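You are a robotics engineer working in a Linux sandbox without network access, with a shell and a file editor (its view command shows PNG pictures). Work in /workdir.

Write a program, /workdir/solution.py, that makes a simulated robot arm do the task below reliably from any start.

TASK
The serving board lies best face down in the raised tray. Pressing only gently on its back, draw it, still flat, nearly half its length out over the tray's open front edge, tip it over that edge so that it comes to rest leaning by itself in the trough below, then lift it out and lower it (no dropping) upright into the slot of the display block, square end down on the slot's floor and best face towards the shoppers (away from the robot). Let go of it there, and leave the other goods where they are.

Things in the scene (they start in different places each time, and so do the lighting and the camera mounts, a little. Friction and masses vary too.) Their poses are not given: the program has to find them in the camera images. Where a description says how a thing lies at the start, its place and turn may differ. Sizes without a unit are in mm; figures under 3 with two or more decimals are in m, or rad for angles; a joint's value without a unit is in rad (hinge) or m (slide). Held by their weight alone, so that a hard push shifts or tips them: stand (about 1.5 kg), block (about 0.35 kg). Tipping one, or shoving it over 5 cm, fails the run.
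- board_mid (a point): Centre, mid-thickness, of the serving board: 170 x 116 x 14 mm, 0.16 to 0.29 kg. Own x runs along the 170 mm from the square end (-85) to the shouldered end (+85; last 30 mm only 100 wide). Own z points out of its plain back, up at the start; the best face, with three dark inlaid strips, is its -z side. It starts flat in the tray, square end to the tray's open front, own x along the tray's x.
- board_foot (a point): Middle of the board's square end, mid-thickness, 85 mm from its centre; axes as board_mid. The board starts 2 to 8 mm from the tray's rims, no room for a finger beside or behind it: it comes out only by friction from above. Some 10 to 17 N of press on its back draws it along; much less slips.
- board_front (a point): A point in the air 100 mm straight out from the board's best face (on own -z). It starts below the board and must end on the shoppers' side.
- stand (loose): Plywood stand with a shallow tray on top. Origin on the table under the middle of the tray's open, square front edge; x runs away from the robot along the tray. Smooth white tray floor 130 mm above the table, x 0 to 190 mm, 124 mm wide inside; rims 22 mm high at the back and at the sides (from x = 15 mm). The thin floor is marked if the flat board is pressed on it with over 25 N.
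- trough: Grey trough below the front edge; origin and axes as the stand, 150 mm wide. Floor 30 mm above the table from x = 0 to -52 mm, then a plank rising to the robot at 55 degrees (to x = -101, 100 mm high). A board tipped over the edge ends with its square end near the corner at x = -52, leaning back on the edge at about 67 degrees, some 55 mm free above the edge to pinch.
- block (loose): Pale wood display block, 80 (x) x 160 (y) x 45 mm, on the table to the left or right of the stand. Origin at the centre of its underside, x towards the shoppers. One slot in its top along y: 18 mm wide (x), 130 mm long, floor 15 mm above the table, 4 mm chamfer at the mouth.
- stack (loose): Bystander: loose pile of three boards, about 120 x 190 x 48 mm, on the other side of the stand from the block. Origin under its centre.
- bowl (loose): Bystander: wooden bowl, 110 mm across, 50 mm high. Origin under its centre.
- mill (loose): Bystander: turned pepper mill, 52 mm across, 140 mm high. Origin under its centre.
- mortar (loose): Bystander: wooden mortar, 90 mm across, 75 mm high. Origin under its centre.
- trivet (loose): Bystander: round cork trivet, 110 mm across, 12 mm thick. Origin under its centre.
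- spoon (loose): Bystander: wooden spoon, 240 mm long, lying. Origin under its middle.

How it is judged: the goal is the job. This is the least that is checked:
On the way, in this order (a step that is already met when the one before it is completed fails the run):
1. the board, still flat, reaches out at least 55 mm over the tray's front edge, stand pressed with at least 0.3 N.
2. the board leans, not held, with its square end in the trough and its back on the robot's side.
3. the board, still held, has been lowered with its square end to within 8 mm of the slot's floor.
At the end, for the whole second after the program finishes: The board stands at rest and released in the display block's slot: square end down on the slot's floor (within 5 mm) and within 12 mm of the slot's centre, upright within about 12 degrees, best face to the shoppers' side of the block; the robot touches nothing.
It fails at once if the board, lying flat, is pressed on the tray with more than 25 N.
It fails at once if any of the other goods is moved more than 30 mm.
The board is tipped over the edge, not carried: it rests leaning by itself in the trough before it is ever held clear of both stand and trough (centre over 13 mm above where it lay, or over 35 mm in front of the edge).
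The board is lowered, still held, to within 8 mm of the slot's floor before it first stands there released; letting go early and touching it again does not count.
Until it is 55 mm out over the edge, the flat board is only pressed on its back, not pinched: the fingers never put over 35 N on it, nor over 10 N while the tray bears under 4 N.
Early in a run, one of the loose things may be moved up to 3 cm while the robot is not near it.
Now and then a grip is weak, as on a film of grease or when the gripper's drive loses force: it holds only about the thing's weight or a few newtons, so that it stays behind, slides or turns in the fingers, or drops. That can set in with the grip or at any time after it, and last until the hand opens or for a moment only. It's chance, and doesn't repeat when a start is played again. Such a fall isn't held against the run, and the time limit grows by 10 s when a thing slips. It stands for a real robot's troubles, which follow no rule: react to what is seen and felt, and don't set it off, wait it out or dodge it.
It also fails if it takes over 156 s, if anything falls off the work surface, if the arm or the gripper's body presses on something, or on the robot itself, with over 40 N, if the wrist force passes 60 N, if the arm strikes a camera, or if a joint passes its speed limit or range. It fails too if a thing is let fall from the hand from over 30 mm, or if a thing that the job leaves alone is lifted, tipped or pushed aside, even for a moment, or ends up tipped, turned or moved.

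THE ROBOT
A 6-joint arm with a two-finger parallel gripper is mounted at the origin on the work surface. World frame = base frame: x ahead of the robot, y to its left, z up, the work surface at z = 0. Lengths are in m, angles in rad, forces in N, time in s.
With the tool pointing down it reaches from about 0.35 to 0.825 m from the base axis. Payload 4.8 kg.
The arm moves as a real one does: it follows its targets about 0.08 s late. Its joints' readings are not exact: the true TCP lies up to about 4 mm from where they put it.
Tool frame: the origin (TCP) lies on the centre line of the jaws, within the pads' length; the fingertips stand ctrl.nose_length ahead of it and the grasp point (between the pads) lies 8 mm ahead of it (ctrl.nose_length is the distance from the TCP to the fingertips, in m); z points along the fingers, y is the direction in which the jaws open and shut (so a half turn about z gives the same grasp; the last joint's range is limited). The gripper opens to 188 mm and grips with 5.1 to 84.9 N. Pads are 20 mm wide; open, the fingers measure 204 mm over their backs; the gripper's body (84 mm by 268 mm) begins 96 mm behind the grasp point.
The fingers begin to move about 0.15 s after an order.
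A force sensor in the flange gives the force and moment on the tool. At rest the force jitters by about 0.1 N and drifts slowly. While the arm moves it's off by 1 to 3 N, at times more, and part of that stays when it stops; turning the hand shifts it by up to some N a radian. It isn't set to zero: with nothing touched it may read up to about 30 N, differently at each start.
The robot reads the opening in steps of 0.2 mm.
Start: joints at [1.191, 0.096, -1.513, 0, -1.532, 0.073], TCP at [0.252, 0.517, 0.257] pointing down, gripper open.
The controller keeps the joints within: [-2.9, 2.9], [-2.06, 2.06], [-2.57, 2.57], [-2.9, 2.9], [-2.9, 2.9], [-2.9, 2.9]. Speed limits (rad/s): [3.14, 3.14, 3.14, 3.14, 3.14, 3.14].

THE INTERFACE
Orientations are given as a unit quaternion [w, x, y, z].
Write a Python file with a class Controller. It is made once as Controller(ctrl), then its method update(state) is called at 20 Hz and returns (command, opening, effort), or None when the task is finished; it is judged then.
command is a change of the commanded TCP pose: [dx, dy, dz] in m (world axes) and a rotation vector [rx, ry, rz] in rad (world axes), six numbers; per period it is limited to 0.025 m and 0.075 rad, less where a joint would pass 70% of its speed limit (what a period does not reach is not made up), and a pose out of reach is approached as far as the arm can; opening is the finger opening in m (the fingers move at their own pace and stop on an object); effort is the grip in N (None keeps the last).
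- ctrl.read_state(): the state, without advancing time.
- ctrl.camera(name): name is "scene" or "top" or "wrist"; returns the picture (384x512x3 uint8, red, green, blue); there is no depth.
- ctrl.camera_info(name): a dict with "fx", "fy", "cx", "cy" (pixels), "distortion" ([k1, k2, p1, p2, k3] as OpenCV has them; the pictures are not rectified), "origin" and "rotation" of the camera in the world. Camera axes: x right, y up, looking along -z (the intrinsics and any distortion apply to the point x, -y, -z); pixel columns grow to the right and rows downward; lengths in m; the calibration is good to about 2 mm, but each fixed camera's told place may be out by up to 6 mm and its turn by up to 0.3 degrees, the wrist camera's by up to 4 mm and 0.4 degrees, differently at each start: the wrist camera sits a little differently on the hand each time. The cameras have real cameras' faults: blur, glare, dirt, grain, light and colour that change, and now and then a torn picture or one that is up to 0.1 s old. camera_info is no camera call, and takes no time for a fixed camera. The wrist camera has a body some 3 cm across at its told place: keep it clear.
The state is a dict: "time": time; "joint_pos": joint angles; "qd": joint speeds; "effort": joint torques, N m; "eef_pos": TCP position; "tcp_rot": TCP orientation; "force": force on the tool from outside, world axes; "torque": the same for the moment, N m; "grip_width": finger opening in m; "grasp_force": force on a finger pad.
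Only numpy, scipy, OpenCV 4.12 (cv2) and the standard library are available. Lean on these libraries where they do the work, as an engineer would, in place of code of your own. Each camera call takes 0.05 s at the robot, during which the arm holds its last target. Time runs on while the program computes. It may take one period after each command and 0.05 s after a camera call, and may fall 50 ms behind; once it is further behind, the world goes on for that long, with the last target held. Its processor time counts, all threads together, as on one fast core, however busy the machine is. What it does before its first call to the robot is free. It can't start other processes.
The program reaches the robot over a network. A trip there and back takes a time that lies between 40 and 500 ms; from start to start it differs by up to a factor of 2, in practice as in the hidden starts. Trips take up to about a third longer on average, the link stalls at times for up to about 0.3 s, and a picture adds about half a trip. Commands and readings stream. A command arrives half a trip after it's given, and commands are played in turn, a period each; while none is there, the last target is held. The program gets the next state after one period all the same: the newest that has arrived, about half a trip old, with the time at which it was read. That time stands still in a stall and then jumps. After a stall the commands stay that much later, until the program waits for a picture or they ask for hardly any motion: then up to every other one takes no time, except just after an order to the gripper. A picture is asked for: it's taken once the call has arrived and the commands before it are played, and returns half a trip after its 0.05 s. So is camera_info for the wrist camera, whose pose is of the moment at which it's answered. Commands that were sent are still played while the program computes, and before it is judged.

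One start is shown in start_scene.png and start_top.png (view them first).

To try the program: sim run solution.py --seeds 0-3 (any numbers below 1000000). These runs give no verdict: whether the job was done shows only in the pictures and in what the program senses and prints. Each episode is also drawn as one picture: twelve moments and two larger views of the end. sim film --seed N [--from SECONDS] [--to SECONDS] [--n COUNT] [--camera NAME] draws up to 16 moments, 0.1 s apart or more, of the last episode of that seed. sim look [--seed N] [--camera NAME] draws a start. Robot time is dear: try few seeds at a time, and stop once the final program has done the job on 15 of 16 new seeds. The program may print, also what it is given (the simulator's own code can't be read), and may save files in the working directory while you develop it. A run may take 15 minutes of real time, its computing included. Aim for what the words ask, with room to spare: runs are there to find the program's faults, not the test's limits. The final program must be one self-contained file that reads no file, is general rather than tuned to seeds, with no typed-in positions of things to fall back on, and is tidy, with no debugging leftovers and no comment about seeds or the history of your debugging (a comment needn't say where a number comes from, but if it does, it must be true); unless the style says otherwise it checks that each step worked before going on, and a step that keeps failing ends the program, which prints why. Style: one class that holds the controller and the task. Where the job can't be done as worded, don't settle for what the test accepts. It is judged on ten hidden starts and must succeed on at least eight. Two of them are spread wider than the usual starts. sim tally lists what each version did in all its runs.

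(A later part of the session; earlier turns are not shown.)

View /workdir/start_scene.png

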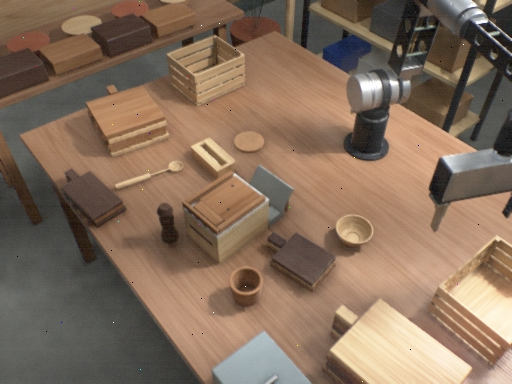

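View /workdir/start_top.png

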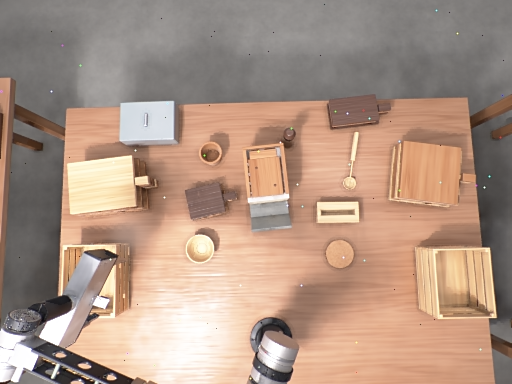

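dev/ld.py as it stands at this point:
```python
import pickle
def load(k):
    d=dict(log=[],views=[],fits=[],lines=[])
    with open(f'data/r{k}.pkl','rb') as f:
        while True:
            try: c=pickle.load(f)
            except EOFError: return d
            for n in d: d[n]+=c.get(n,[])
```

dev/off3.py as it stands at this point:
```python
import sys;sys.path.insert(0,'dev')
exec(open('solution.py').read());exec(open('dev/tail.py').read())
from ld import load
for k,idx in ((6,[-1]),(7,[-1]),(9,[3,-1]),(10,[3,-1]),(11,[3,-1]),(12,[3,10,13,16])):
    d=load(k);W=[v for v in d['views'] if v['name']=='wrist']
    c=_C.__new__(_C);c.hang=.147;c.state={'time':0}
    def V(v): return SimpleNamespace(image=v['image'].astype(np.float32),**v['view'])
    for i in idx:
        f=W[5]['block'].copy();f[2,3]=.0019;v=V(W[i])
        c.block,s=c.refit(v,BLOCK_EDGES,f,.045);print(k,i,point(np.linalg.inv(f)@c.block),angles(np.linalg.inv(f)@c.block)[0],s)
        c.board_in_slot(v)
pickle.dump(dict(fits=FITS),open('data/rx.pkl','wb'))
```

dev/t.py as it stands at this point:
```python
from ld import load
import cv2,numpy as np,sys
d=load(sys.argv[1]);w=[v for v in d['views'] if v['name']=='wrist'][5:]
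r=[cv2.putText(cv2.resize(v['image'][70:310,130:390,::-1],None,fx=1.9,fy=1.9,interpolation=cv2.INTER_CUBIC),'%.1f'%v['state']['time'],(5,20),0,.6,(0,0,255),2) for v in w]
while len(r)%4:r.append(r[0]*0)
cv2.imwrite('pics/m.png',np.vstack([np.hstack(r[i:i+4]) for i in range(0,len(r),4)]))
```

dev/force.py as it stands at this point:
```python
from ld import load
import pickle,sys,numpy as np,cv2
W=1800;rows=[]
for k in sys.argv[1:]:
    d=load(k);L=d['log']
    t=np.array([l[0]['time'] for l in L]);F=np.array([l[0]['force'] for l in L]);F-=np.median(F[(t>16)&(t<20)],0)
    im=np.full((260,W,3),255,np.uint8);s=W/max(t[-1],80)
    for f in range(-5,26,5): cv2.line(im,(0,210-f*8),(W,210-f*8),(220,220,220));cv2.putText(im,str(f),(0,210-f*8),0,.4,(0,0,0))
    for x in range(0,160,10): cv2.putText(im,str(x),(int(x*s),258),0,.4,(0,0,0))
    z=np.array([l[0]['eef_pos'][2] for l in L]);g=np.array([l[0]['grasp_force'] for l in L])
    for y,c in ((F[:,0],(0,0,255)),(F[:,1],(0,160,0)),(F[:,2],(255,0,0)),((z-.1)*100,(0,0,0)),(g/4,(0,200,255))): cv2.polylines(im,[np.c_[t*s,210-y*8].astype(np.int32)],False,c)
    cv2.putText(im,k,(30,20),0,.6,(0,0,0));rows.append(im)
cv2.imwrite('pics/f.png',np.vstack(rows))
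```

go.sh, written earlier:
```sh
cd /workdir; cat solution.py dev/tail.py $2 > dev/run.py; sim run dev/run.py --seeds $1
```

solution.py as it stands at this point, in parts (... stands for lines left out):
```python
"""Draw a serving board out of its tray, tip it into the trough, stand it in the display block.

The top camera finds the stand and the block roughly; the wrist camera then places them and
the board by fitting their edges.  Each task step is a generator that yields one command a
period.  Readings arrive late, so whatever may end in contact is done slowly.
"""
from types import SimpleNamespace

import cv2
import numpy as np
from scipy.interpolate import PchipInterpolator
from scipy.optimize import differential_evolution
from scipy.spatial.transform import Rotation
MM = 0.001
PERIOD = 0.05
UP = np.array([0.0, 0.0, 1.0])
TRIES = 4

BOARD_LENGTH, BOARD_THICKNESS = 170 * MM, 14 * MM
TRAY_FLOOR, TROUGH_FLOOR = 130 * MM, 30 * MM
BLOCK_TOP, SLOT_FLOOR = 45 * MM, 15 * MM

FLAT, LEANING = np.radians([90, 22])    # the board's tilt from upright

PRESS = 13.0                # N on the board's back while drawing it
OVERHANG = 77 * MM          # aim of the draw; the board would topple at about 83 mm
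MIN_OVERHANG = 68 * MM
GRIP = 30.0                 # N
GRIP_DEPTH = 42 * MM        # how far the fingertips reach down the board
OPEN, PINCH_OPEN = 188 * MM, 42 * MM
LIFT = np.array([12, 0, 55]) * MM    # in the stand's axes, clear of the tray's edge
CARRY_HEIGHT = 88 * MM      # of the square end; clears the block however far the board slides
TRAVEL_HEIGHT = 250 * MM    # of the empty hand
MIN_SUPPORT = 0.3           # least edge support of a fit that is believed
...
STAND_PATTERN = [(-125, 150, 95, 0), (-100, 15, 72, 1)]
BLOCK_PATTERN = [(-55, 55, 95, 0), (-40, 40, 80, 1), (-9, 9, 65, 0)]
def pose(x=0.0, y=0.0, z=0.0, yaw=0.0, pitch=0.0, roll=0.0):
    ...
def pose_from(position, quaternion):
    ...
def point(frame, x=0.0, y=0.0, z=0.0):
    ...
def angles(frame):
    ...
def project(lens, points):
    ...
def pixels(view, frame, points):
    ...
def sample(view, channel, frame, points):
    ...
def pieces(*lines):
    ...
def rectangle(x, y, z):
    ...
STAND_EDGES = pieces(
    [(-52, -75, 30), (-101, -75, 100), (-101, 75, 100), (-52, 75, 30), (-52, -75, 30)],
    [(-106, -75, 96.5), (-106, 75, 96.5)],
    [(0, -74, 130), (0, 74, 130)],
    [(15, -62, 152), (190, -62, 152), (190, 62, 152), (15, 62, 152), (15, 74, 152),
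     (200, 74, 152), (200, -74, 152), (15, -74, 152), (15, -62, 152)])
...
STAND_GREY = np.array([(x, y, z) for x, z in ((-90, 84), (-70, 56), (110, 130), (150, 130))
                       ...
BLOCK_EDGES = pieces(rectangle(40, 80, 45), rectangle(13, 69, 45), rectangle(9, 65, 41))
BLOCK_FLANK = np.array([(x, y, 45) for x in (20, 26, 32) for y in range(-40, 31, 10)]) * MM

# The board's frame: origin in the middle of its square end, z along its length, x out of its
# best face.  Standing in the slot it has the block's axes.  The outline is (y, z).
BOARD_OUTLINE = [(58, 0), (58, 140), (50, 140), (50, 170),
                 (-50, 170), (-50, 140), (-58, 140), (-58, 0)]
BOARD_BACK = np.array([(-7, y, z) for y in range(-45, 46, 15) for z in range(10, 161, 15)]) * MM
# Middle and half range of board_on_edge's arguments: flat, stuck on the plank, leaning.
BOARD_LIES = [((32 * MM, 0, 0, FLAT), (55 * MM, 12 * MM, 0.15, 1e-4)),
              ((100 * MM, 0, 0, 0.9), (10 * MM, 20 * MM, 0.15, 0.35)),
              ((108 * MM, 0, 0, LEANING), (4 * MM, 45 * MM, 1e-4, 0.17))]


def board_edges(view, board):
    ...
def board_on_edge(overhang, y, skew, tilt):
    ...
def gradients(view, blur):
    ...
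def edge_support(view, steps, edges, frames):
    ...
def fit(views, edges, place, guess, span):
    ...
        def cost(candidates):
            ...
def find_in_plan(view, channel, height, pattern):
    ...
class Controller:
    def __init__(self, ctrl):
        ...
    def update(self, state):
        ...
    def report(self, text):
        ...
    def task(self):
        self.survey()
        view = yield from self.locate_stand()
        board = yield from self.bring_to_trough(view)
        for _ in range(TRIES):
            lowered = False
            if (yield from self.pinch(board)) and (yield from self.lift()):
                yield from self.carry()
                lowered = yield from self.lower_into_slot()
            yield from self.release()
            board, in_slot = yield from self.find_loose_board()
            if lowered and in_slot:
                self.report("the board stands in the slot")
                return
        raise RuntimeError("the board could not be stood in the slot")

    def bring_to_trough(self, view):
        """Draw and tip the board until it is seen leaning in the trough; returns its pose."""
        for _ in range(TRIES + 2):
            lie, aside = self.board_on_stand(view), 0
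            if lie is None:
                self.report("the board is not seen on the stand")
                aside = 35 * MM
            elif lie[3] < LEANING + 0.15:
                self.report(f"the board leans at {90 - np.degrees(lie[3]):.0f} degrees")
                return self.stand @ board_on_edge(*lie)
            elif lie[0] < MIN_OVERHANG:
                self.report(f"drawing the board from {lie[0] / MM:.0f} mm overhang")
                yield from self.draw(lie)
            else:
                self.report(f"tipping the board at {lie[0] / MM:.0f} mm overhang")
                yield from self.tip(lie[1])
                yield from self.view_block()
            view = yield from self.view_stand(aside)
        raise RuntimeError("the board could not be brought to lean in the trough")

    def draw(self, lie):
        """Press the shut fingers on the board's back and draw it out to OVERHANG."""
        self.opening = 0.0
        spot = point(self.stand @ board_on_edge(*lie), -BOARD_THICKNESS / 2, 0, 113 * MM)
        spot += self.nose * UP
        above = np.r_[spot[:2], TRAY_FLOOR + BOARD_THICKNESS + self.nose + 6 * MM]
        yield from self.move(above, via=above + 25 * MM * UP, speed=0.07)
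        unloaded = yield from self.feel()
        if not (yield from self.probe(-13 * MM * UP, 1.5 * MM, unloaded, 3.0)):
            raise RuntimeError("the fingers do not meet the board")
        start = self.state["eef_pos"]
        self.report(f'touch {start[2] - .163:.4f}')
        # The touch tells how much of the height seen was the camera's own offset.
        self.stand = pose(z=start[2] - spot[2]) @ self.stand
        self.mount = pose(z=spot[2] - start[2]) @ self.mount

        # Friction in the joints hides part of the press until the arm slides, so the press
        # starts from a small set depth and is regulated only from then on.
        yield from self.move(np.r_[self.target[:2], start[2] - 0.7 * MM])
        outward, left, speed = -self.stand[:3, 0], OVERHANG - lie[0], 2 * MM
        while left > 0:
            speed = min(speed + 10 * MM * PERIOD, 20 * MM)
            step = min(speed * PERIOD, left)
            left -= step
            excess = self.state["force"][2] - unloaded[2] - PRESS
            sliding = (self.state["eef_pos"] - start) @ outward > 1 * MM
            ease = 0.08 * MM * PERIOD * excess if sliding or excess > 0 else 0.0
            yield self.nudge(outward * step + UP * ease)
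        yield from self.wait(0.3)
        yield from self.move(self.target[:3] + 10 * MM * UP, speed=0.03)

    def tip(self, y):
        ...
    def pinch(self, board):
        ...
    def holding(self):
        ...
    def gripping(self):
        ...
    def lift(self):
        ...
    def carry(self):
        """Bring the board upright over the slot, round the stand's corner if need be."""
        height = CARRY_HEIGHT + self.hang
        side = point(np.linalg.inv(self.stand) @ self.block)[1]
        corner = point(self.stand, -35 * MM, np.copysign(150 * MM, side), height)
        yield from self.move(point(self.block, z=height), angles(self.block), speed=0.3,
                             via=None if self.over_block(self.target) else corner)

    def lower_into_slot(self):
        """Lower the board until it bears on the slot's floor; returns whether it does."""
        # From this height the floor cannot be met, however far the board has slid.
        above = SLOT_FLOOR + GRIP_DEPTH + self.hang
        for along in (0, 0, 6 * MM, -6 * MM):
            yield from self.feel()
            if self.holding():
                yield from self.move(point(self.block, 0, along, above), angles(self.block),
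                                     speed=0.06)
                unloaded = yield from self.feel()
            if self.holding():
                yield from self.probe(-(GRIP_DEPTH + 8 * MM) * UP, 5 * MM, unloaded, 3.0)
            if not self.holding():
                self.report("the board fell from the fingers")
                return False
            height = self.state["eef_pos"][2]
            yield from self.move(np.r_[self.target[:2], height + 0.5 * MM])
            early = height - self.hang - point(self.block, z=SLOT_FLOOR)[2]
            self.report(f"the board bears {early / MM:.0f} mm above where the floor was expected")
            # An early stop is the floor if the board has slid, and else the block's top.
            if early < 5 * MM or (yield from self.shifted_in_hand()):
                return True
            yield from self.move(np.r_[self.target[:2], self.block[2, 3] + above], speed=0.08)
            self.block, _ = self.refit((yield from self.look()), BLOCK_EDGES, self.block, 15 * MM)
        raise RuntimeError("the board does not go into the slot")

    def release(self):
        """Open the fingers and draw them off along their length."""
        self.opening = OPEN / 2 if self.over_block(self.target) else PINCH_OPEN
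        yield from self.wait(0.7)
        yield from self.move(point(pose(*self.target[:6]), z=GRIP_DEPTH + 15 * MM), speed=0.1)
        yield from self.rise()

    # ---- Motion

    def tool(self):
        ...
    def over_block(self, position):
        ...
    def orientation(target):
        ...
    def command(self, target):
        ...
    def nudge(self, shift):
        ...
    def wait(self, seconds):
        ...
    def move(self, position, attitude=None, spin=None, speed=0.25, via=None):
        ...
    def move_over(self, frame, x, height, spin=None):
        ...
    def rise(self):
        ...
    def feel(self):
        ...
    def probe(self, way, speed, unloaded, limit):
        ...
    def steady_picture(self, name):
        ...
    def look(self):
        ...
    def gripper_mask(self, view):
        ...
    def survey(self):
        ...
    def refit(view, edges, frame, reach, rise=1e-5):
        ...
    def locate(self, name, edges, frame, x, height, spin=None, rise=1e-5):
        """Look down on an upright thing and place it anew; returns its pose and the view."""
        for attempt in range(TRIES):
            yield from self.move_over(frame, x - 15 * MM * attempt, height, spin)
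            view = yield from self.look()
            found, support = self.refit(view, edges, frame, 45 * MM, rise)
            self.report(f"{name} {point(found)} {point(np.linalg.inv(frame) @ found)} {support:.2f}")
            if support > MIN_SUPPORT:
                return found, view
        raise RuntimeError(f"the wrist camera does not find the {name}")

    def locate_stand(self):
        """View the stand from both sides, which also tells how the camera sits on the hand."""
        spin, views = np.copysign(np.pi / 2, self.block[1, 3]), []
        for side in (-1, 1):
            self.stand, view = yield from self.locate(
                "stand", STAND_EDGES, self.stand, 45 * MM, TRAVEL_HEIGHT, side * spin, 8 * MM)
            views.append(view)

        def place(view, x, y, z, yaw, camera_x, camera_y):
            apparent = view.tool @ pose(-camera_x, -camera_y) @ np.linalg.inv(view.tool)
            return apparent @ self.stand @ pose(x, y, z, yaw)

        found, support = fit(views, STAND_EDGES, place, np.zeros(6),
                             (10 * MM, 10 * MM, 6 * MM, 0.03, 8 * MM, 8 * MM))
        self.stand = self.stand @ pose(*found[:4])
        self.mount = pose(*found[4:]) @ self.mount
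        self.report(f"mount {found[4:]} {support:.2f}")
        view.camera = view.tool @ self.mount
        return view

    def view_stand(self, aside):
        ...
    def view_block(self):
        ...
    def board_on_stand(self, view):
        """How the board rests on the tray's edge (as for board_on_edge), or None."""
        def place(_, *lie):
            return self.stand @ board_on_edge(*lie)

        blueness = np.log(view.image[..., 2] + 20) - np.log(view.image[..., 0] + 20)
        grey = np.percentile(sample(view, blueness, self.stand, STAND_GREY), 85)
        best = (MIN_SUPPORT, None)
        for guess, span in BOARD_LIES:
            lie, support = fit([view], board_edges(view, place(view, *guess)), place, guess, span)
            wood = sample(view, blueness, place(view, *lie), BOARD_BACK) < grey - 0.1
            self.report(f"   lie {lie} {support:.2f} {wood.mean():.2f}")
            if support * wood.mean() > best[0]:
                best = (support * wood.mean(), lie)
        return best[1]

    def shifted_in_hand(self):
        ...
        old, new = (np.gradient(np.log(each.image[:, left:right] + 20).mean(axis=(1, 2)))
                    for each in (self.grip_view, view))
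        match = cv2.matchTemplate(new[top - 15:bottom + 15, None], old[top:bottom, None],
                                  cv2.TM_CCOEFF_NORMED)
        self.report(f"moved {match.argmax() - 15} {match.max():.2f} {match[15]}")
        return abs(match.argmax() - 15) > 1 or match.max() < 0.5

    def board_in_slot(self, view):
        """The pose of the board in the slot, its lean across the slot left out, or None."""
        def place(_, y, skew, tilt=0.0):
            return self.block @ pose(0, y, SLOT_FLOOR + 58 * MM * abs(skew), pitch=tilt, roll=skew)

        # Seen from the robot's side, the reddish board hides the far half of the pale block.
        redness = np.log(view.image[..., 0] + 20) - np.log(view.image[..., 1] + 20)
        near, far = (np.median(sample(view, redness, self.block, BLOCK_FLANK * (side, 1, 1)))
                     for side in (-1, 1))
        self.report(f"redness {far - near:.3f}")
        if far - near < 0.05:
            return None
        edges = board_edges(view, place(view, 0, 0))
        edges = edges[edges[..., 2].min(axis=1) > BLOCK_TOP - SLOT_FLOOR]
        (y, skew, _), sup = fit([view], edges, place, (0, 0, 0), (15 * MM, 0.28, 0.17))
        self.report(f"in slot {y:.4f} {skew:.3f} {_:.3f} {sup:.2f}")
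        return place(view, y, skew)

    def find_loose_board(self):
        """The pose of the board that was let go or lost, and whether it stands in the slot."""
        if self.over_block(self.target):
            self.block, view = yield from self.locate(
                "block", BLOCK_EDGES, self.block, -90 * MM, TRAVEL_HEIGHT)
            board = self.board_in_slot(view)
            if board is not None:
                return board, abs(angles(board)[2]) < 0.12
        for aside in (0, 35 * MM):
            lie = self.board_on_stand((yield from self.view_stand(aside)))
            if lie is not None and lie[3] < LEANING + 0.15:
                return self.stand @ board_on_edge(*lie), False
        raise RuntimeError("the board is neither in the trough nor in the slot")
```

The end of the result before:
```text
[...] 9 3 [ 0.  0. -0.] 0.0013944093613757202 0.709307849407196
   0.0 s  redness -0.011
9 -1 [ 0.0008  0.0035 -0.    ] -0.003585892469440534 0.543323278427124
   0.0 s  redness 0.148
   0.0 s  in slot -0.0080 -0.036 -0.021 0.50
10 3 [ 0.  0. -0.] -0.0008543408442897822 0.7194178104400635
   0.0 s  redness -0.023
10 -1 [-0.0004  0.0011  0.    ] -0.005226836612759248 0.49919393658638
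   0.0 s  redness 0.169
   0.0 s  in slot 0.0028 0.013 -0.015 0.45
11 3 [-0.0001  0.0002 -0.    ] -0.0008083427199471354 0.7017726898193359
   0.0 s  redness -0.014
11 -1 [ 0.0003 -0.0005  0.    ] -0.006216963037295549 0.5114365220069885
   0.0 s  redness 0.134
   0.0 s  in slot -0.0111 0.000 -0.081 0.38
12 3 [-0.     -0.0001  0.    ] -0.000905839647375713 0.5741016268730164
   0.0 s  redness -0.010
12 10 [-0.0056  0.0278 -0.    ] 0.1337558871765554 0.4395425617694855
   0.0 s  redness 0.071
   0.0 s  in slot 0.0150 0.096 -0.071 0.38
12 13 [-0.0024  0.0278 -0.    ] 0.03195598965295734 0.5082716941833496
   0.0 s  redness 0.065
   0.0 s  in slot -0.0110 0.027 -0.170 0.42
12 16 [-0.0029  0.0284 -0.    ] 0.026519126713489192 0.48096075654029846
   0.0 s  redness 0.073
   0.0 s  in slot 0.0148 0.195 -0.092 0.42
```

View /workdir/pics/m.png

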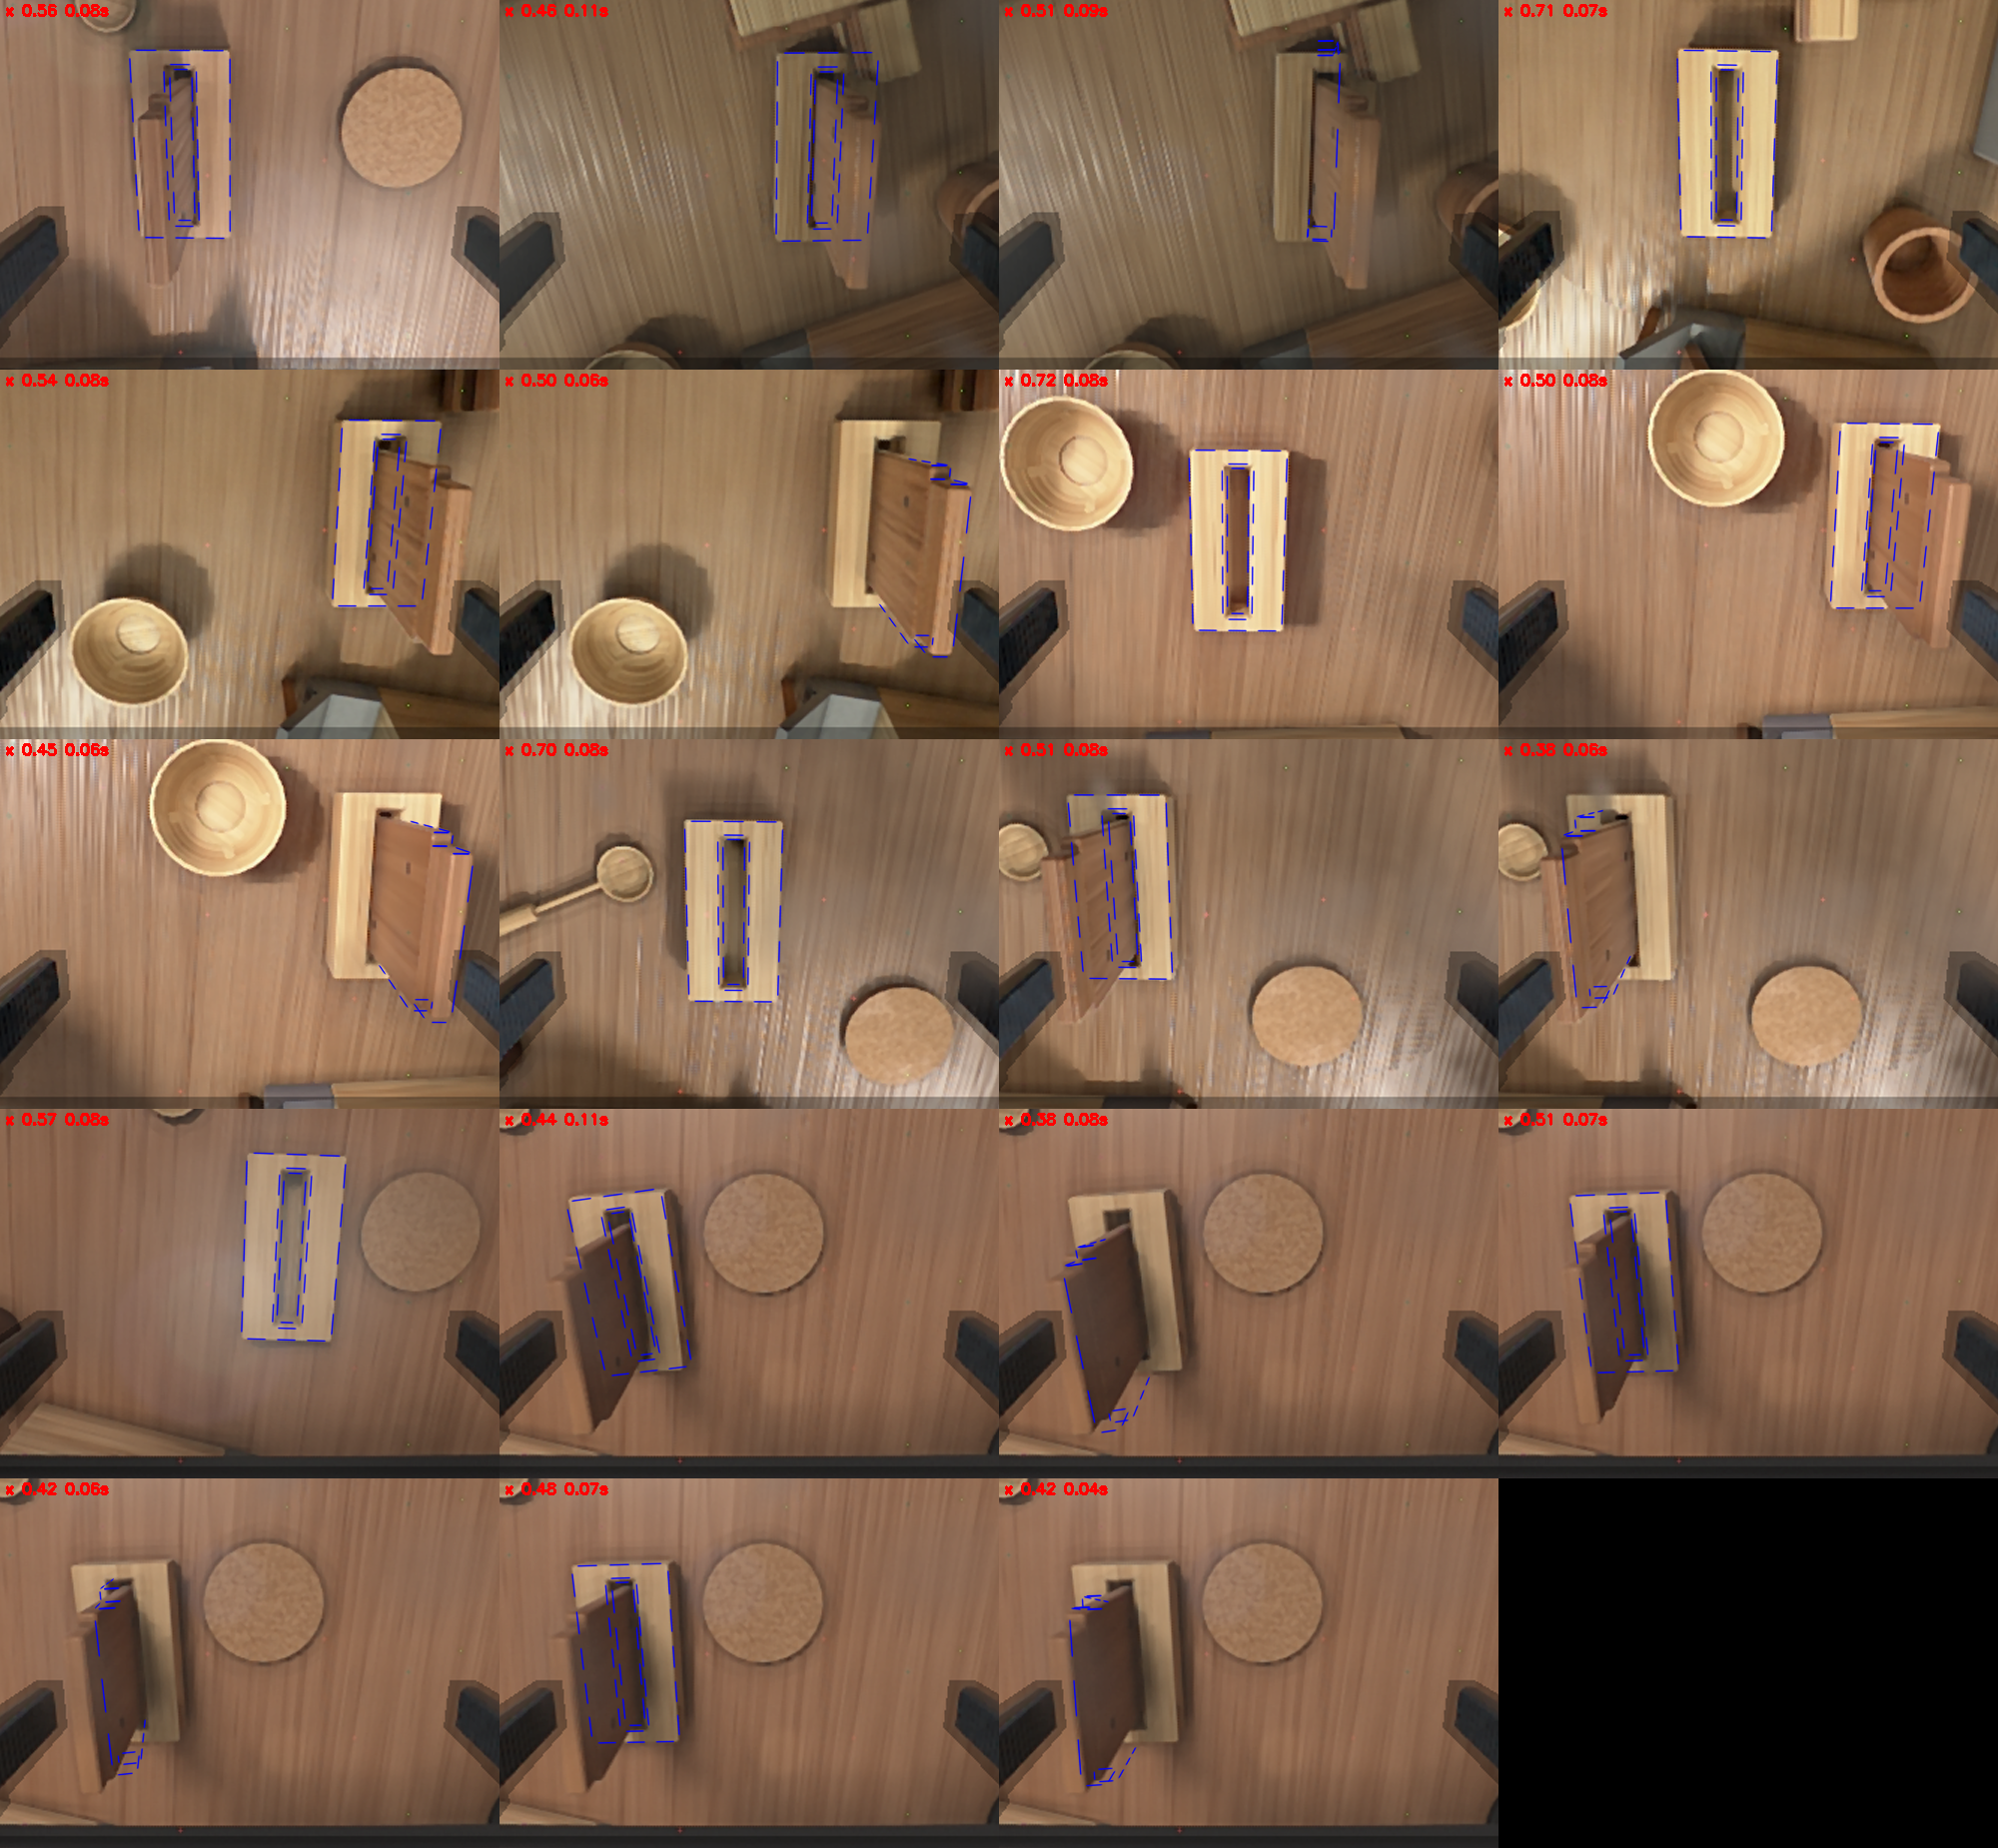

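```bash
cd /workdir; python3 - <<'E'
s=open('solution.py').read()
def sub(a,b,new):
    global s
    i=s.index(a);j=s.index(b,i) if b else len(s);s=s[:i]+new+s[j:]
def rep(a,b):
    global s
    assert a in s,a
    s=s.replace(a,b)
sub("    def lower_into_slot","    def release",'''    def lower_into_slot(self):
        """Lower the board until it bears on the slot's floor; returns whether it does."""
        # Down to this height the floor cannot be met, however far the board has slid.
        above = SLOT_FLOOR + GRIP_DEPTH + self.hang
        for along in (0, 0, 6 * MM, -6 * MM):
            view = yield from self.look()
            if not self.holding():
                return False
            block, support = self.refit(view, BLOCK_EDGES, self.block, 45 * MM)
            # The board hides part of the block, so this view only counts if that has moved.
            if support > MIN_SUPPORT and np.linalg.norm(point(block) - point(self.block)) > 4 * MM:
                self.report("the block has moved")
                self.block = block
                yield from self.carry()
            yield from self.move(point(self.block, 0, along, above), speed=0.06)
            unloaded = yield from self.feel()
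            if self.holding():
                yield from self.probe(-(GRIP_DEPTH + 8 * MM) * UP, 5 * MM, unloaded, 3.0)
            if not self.holding():
                return False
            height = self.state["eef_pos"][2]
            yield from self.move(np.r_[self.target[:2], height + 0.5 * MM])
            early = height - self.hang - point(self.block, z=SLOT_FLOOR)[2]
            self.report(f"the board stops {early / MM:+.0f} mm from the expected height")
            # An early stop is the floor if the board has slid, and else the block's top.
            if early < 5 * MM or (yield from self.shifted_in_hand()):
                return True
            yield from self.move(point(self.block, z=CARRY_HEIGHT + self.hang), speed=0.08)
        raise RuntimeError("the board does not go into the slot")

''')
sub("    def board_in_slot",None,'''    def board_in_slot(self):
        """Whether, seen from the robot's side, the reddish board hides half the pale block."""
        self.block, view = yield from self.locate(
            "block", BLOCK_EDGES, self.block, -105 * MM, TRAVEL_HEIGHT)
        redness = np.log(view.image[..., 0] + 20) - np.log(view.image[..., 1] + 20)
        near, far = (np.median(sample(view, redness, self.block, BLOCK_FLANK * (side, 1, 1)))
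                     for side in (-1, 1))
        return far - near > 0.03

    def board_in_trough(self):
        """The pose of a board that was left or fell in the trough."""
        for aside in (0, 35 * MM):
            lie = self.board_on_stand((yield from self.view_stand(aside)))
            if lie is not None and lie.tilt < MAX_LEANING:
                return self.stand @ board_on_edge(*lie)
        raise RuntimeError("the board is lost: it is neither in the slot nor in the trough")
''')
sub("                lowered = yield from self.lower","        raise RuntimeError(\"the board could not be stood",'''                lowered = yield from self.lower_into_slot()
                if not lowered:
                    self.report("the board fell from the fingers")
            yield from self.release()
            if self.over_block(self.target) and (yield from self.board_in_slot()):
                if lowered:
                    self.report("the board stands in the slot")
                    return
                board = self.block @ pose(z=SLOT_FLOOR)
            else:
                board = yield from self.board_in_trough()
''')
rep("lie[3] < LEANING + 0.15","lie.tilt < MAX_LEANING");rep("lie[3]","lie.tilt");rep("lie[0]","lie.overhang");rep("lie[1]","lie.y")
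rep("FLAT, LEANING = np.radians([90, 22])    # the board's tilt from upright","FLAT, LEANING, MAX_LEANING = np.radians([90, 22, 30])    # the board's tilt from upright")
rep("wood.mean(), lie)","wood.mean(), Lie(*lie))")
rep("from types import","from collections import namedtuple\nfrom types import")
rep("# Middle and half range of board_on_edge's arguments: flat, stuck on the plank, leaning.","# How the board rests on the tray's front edge.\nLie = namedtuple(\"Lie\", \"overhang y skew tilt\")\n# The middle and half range of a Lie: flat, stuck on the plank, leaning in the trough.")
rep("(as for board_on_edge), or None","(a Lie), or None if it is not seen there")
rep('''        self.report(f'touch {start[2] - .163:.4f}')\n''','')
import re
for key in ('   lie ','moved {','mount {','{name} {point'):
    s,n=re.subn(r' *self\.report\(f"'+re.escape(key)+r'.*\n','',s);assert n==1,key
sub("        spin, views = np.copysign","        def place(view, x",'''        spin = np.copysign(np.pi / 2, self.block[1, 3])
        for _ in range(TRIES):
            views = []
            for side in (-1, 1):
                before = self.stand
                self.stand, view = yield from self.locate(
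                    "stand", STAND_EDGES, before, 45 * MM, TRAVEL_HEIGHT, side * spin, 8 * MM)
                views.append(view)
            if np.linalg.norm(point(self.stand) - point(before)) < 15 * MM:
                break
        else:
            raise RuntimeError("the two views of the stand do not agree")

''')
rep("found, support = fit(views, STAND_EDGES, place, np.zeros(6),\n                             (10","found, _ = fit(views, STAND_EDGES, place, np.zeros(6),\n                       (10")
open('solution.py','w').write(s)
E
cat > dev/off3.py <<'E'
import sys;sys.path.insert(0,'dev')
exec(open('solution.py').read())
from ld import load
np.set_printoptions(precision=4,suppress=True)
for k in (6,7):
    d=load(k);W=[v for v in d['views'] if v['name']=='wrist']
    def V(v): return SimpleNamespace(image=v['image'].astype(np.float32),**v['view'])
    f=W[5]['block'].copy();f[2,3]=.0019;f,_=Controller.refit(V(W[3]),BLOCK_EDGES,f,.045)
    for dx,dy in ((0,0),(.03,0),(-.03,0),(0,.03)):
        b,s=Controller.refit(V(W[7]),BLOCK_EDGES,f@pose(dx,dy),.045);print(k,point(np.linalg.inv(f)@b),angles(np.linalg.inv(f)@b)[0].round(3),round(s,2))
E
python3 dev/off3.py
cat > dev/inj2.py <<'E'
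_C2 = Controller
class Controller(_C2):
    nc_ = 0; gap = None
    def update(s, st):
        r = super().update(st)
        if r is not None and s.gap:
            s.gap[0] -= 1
            if s.gap[0] < 0:
                r = (r[0], s.gap[2], r[2]); s.gap[1] -= 1
                if s.gap[1] == 0: s.gap = None
        return r
    def lower_into_slot(s):
        s.nc_ += 1
        if s.nc_ == 1: s.gap = [6, 10, .018]       # drops it over the slot
        if s.nc_ == 2: s.gap = [30, 1, .0165]      # brief slide on the way down
        return (yield from super().lower_into_slot())
E
cat > dev/inj3.py <<'E'
_C2 = Controller
class Controller(_C2):
    nl_ = 0; gap = None
    def update(s, st):
        r = super().update(st)
        if r is not None and s.gap:
            s.gap[0] -= 1
            if s.gap[0] < 0:
                r = (r[0], s.gap[2], r[2]); s.gap[1] -= 1
                if s.gap[1] == 0: s.gap = None
        return r
    def lift(s):
        s.nl_ += 1
        if s.nl_ == 1: s.gap = [32, 8, .018]       # drops it from the top of the lift
        return (yield from super().lift())
    def carry(s):
        s.gap = [14, 10, .018]                     # drops it half way to the block
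        yield from super().carry()
E
bash dev/go.sh 104 dev/inj2.py; bash dev/go.sh 105 dev/inj3.py
```

```text
6 [ 0.0012  0.0004 -0.    ] -0.01 0.46
6 [0.0012 0.0004 0.    ] -0.008 0.46
6 [ 0.0012  0.0004 -0.    ] -0.009 0.46
6 [0.0011 0.0005 0.    ] -0.009 0.46
7 [0.0001 0.0357 0.    ] 0.011 0.38
7 [ 0.     -0.0004  0.    ] 0.016 0.41
7 [0.0001 0.0356 0.    ] 0.009 0.38
7 [0.0001 0.0354 0.    ] 0.007 0.38
seed 104: ran (112.05 s, 1.41 s of it while the program computed)
  peaks (forces smoothed over 0.04 s; joint_speed as a share of its limit): {'wrist_N': 17.71, 'joint_speed': 0.44}
  printed:
    /workdir/data/r13.pkl
      13.5 s  drawing the board from -16 mm overhang
      32.2 s  tipping the board at 76 mm overhang
      49.5 s  the board leans at 68 degrees
      64.1 s  the board fell from the fingers
      89.7 s  the board stops +25 mm from the expected height
     102.8 s  the board stops +23 mm from the expected height
     110.2 s  the board stands in the slot
    pictures 37 looks 16
seed 104 drawn, picture: /workdir/pics/film_15_104.png
1 run
seed 105: ran (90.36 s, 2.74 s of it while the program computed)
  peaks (forces smoothed over 0.04 s; joint_speed as a share of its limit): {'wrist_N': 16.76, 'joint_speed': 0.57}
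  printed:
    /workdir/data/r14.pkl
      13.0 s  drawing the board from -22 mm overhang
      31.0 s  tipping the board at 78 mm overhang
      45.3 s  the board leans at 67 degrees
      55.1 s  the board slipped while being lifted
      64.9 s  no firm grip on the board
      74.7 s  no firm grip on the board
      84.4 s  no firm grip on the board
      88.6 s  stopping: the board could not be stood in the slot
    pictures 26 looks 11
seed 105 drawn, picture: /workdir/pics/film_16_105.png
1 run
```

```bash
cd /workdir; python3 dev/t.py 13; cp pics/m.png pics/a.png; python3 dev/t.py 14; python3 dev/force.py 13 14
```

View /workdir/pics/a.png

View /workdir/pics/m.png

View /workdir/pics/film_16_105.png

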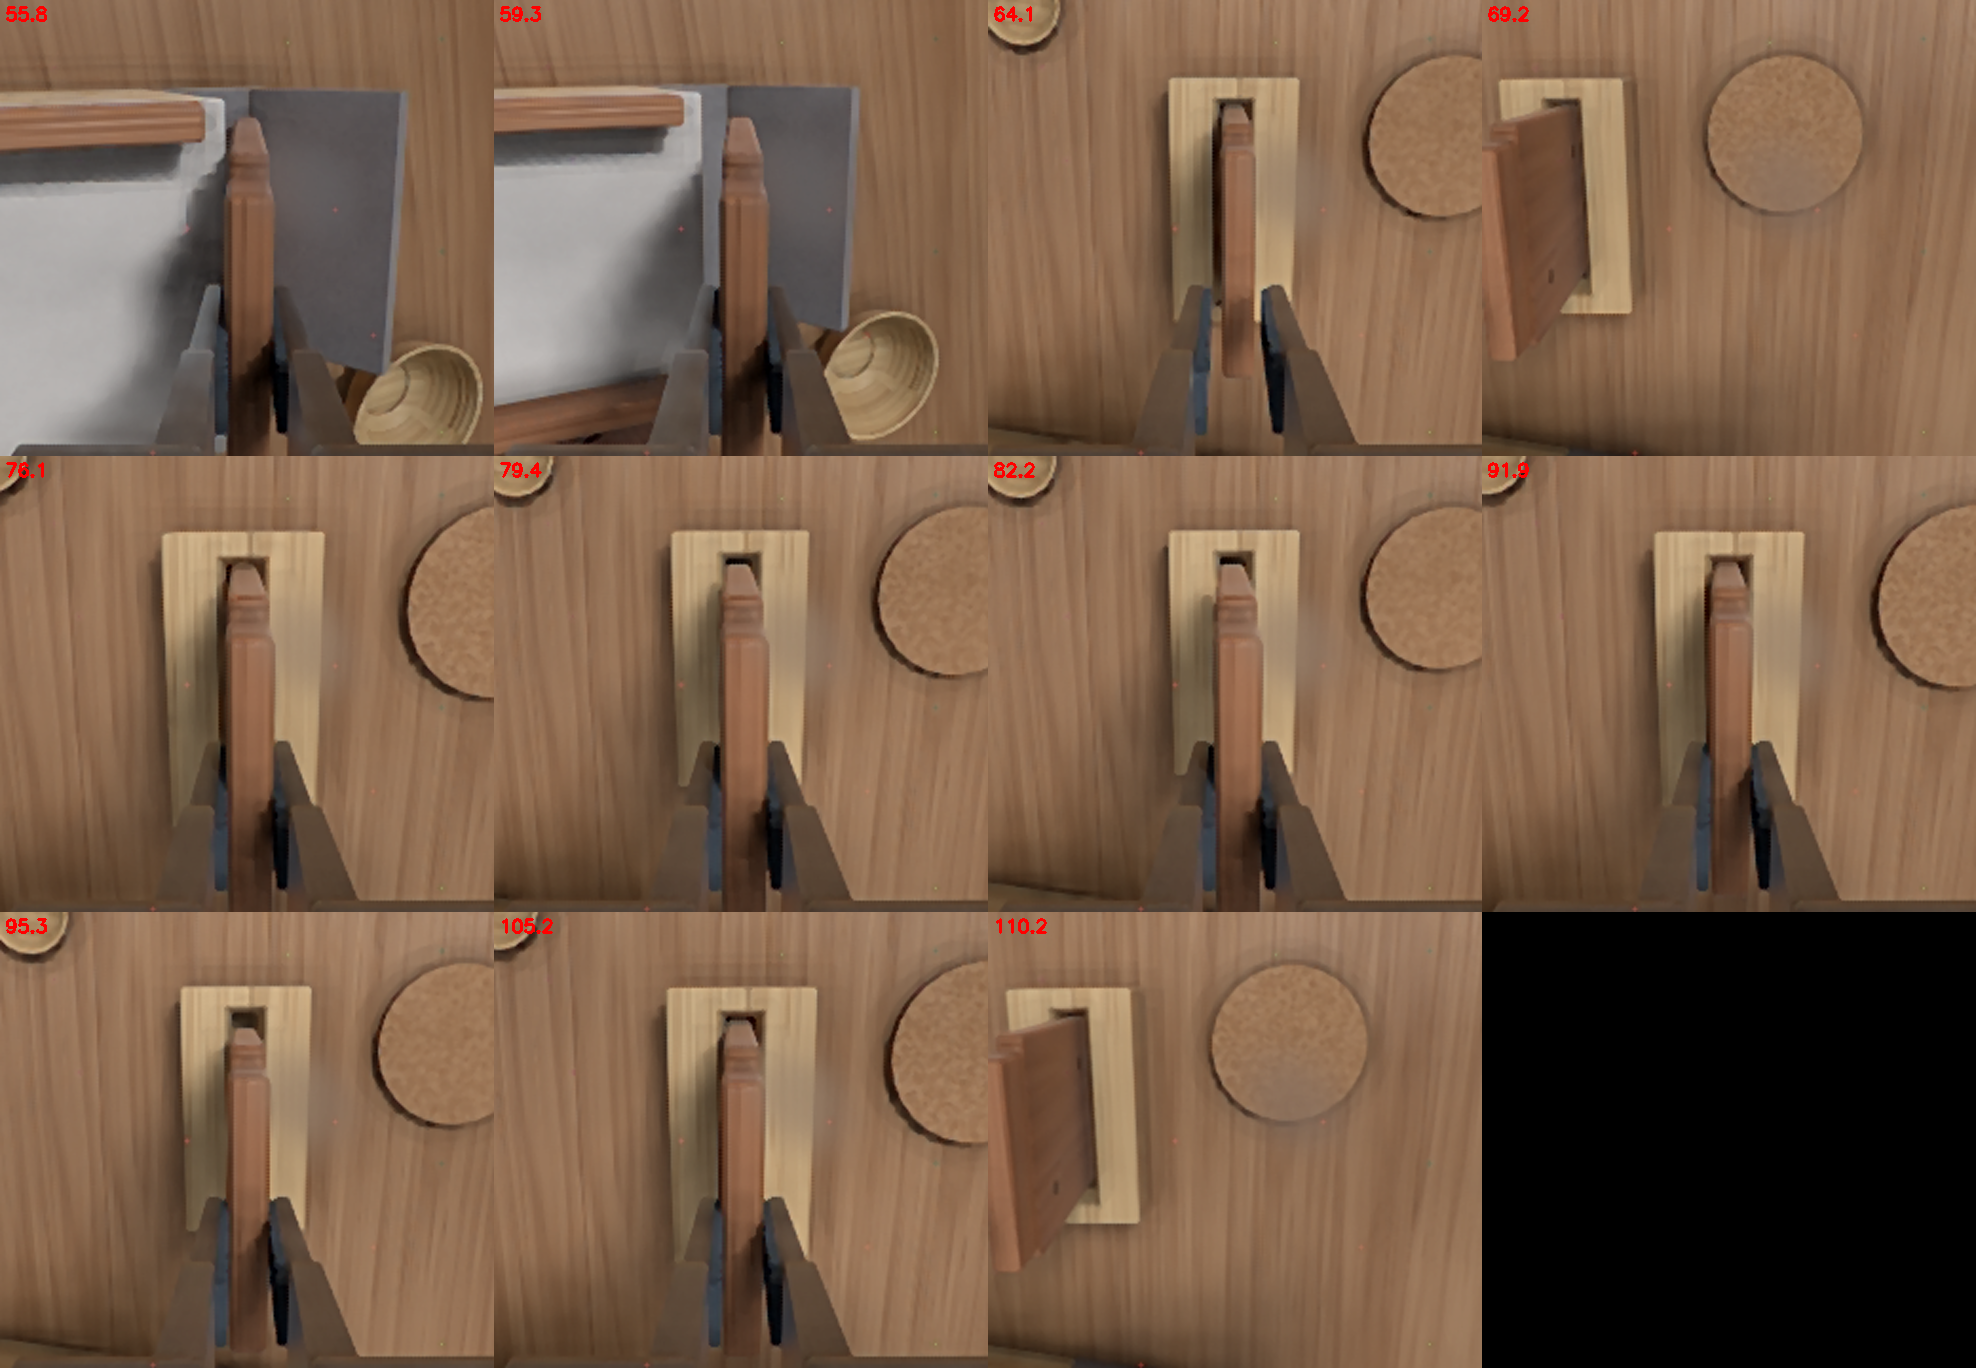

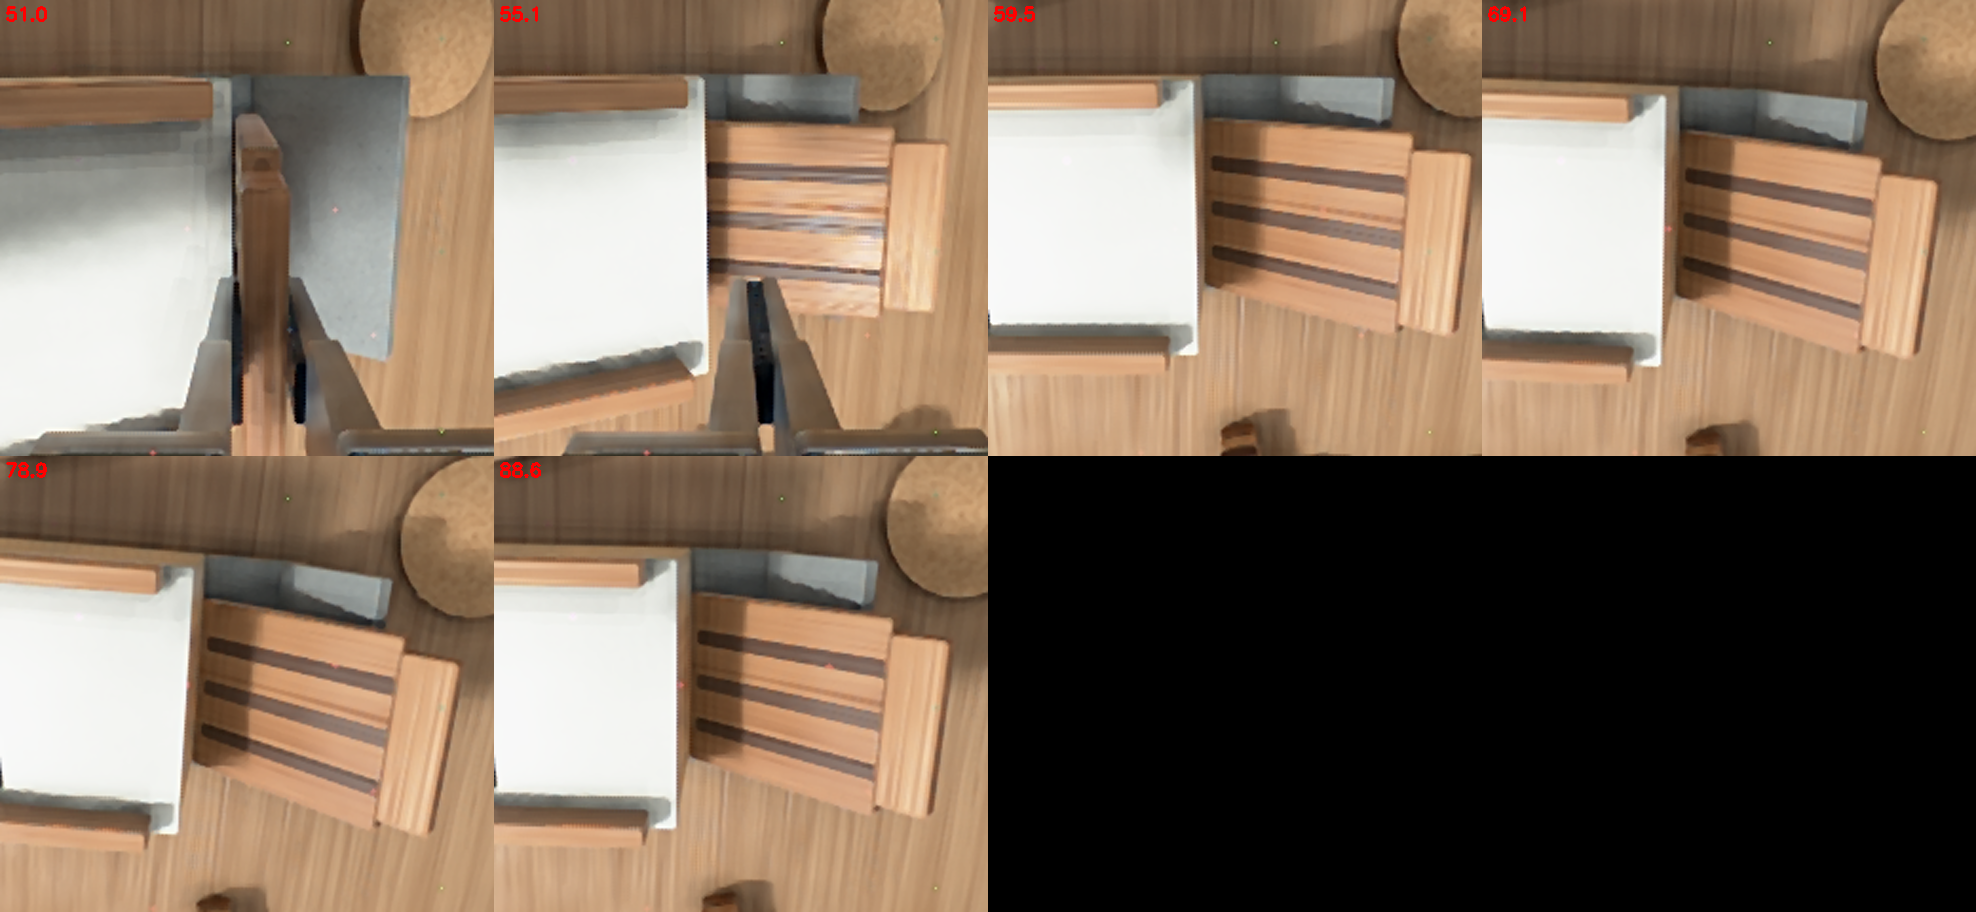

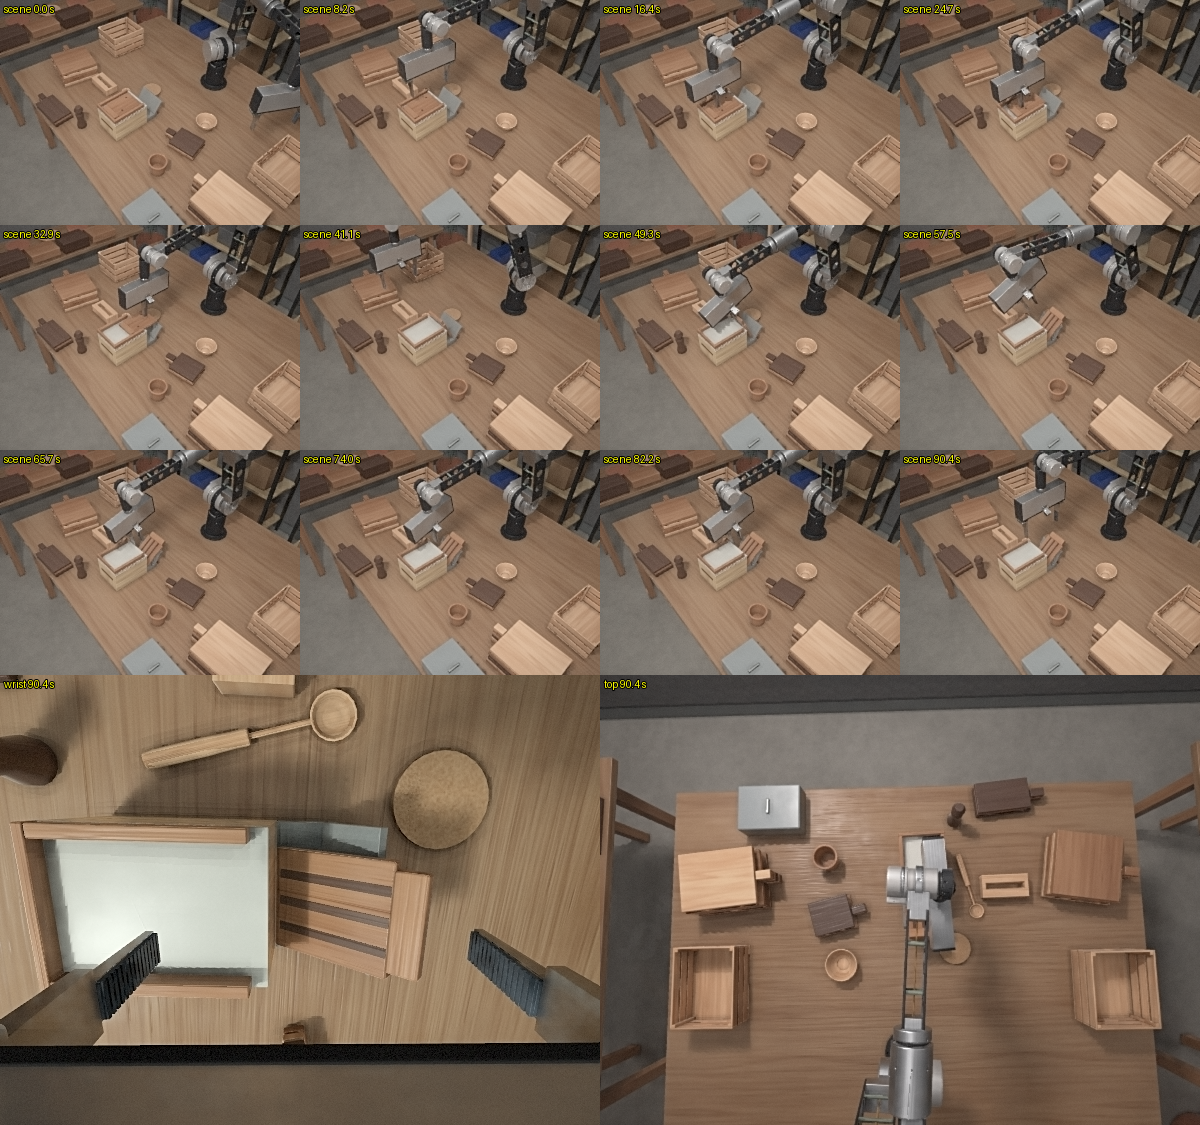

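```bash
cd /workdir; cat > dev/off4.py <<'E'
import sys;sys.path.insert(0,'dev')
exec(open('solution.py').read())
from ld import load
def V(v): return SimpleNamespace(image=v['image'].astype(np.float32),**v['view'])
hang=.147
for k,ref,same,moved in ((6,5,[6,7,8],[]),(7,5,[6,7,8],[]),(9,5,[6],[]),(10,5,[6],[]),(11,5,[6],[]),(12,5,[],[6]),(12,8,[9],[]),(13,5,[6],[]),(13,9,[10,11],[12,13,14])):
    W=[v for v in load(k)['views'] if v['name']=='wrist']
    for i in same+moved:
        view=V(W[i]);r=[]
        for z0,x1 in ((100,46),(120,44)):
          corners=[(x,y,hang-z) for x,z in ((58*MM,z0*MM),(x1*MM,.17)) for y in (-4*MM,4*MM)]
          o=pixels(view,view.tool,np.array(corners)).round().astype(int);(l,t),(rr,b)=o.min(0),o.max(0)
          old,new=(np.gradient(np.log(e.image[:,l:rr]+20).mean(axis=(1,2))) for e in (V(W[ref]),view))
          m=cv2.matchTemplate(new[t-15:b+15,None],old[t:b,None],cv2.TM_CCOEFF_NORMED)[:,0]
          r+=[m.argmax()-15,m.max().round(2),m[15].round(2)]
        print(k,i,'same' if i in same else 'MOVED',*r)
E
python3 dev/off4.py
```

```text
6 6 same 0 0.98 0.98 0 0.99 0.99
6 7 same 0 0.92 0.92 0 0.92 0.92
6 8 same 0 0.76 0.76 0 0.91 0.91
7 6 same 0 0.93 0.93 0 0.94 0.94
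7 7 same 0 0.88 0.88 0 0.92 0.92
7 8 same 0 0.96 0.96 0 0.96 0.96
9 6 same 0 0.96 0.96 0 0.97 0.97
10 6 same 0 0.97 0.97 0 0.98 0.98
11 6 same 0 1.0 1.0 0 1.0 1.0
12 6 MOVED -2 0.83 -0.08 -2 0.83 -0.08
12 9 same 0 0.99 0.99 0 0.99 0.99
13 6 same 0 0.99 0.99 0 1.0 1.0
13 10 same 0 1.0 1.0 0 1.0 1.0
13 11 same 0 1.0 1.0 0 1.0 1.0
13 12 MOVED 1 0.74 0.63 7 0.68 0.51
13 13 MOVED 12 0.7 -0.03 13 0.68 0.22
13 14 MOVED 3 0.72 -0.66 3 0.67 -0.72
```

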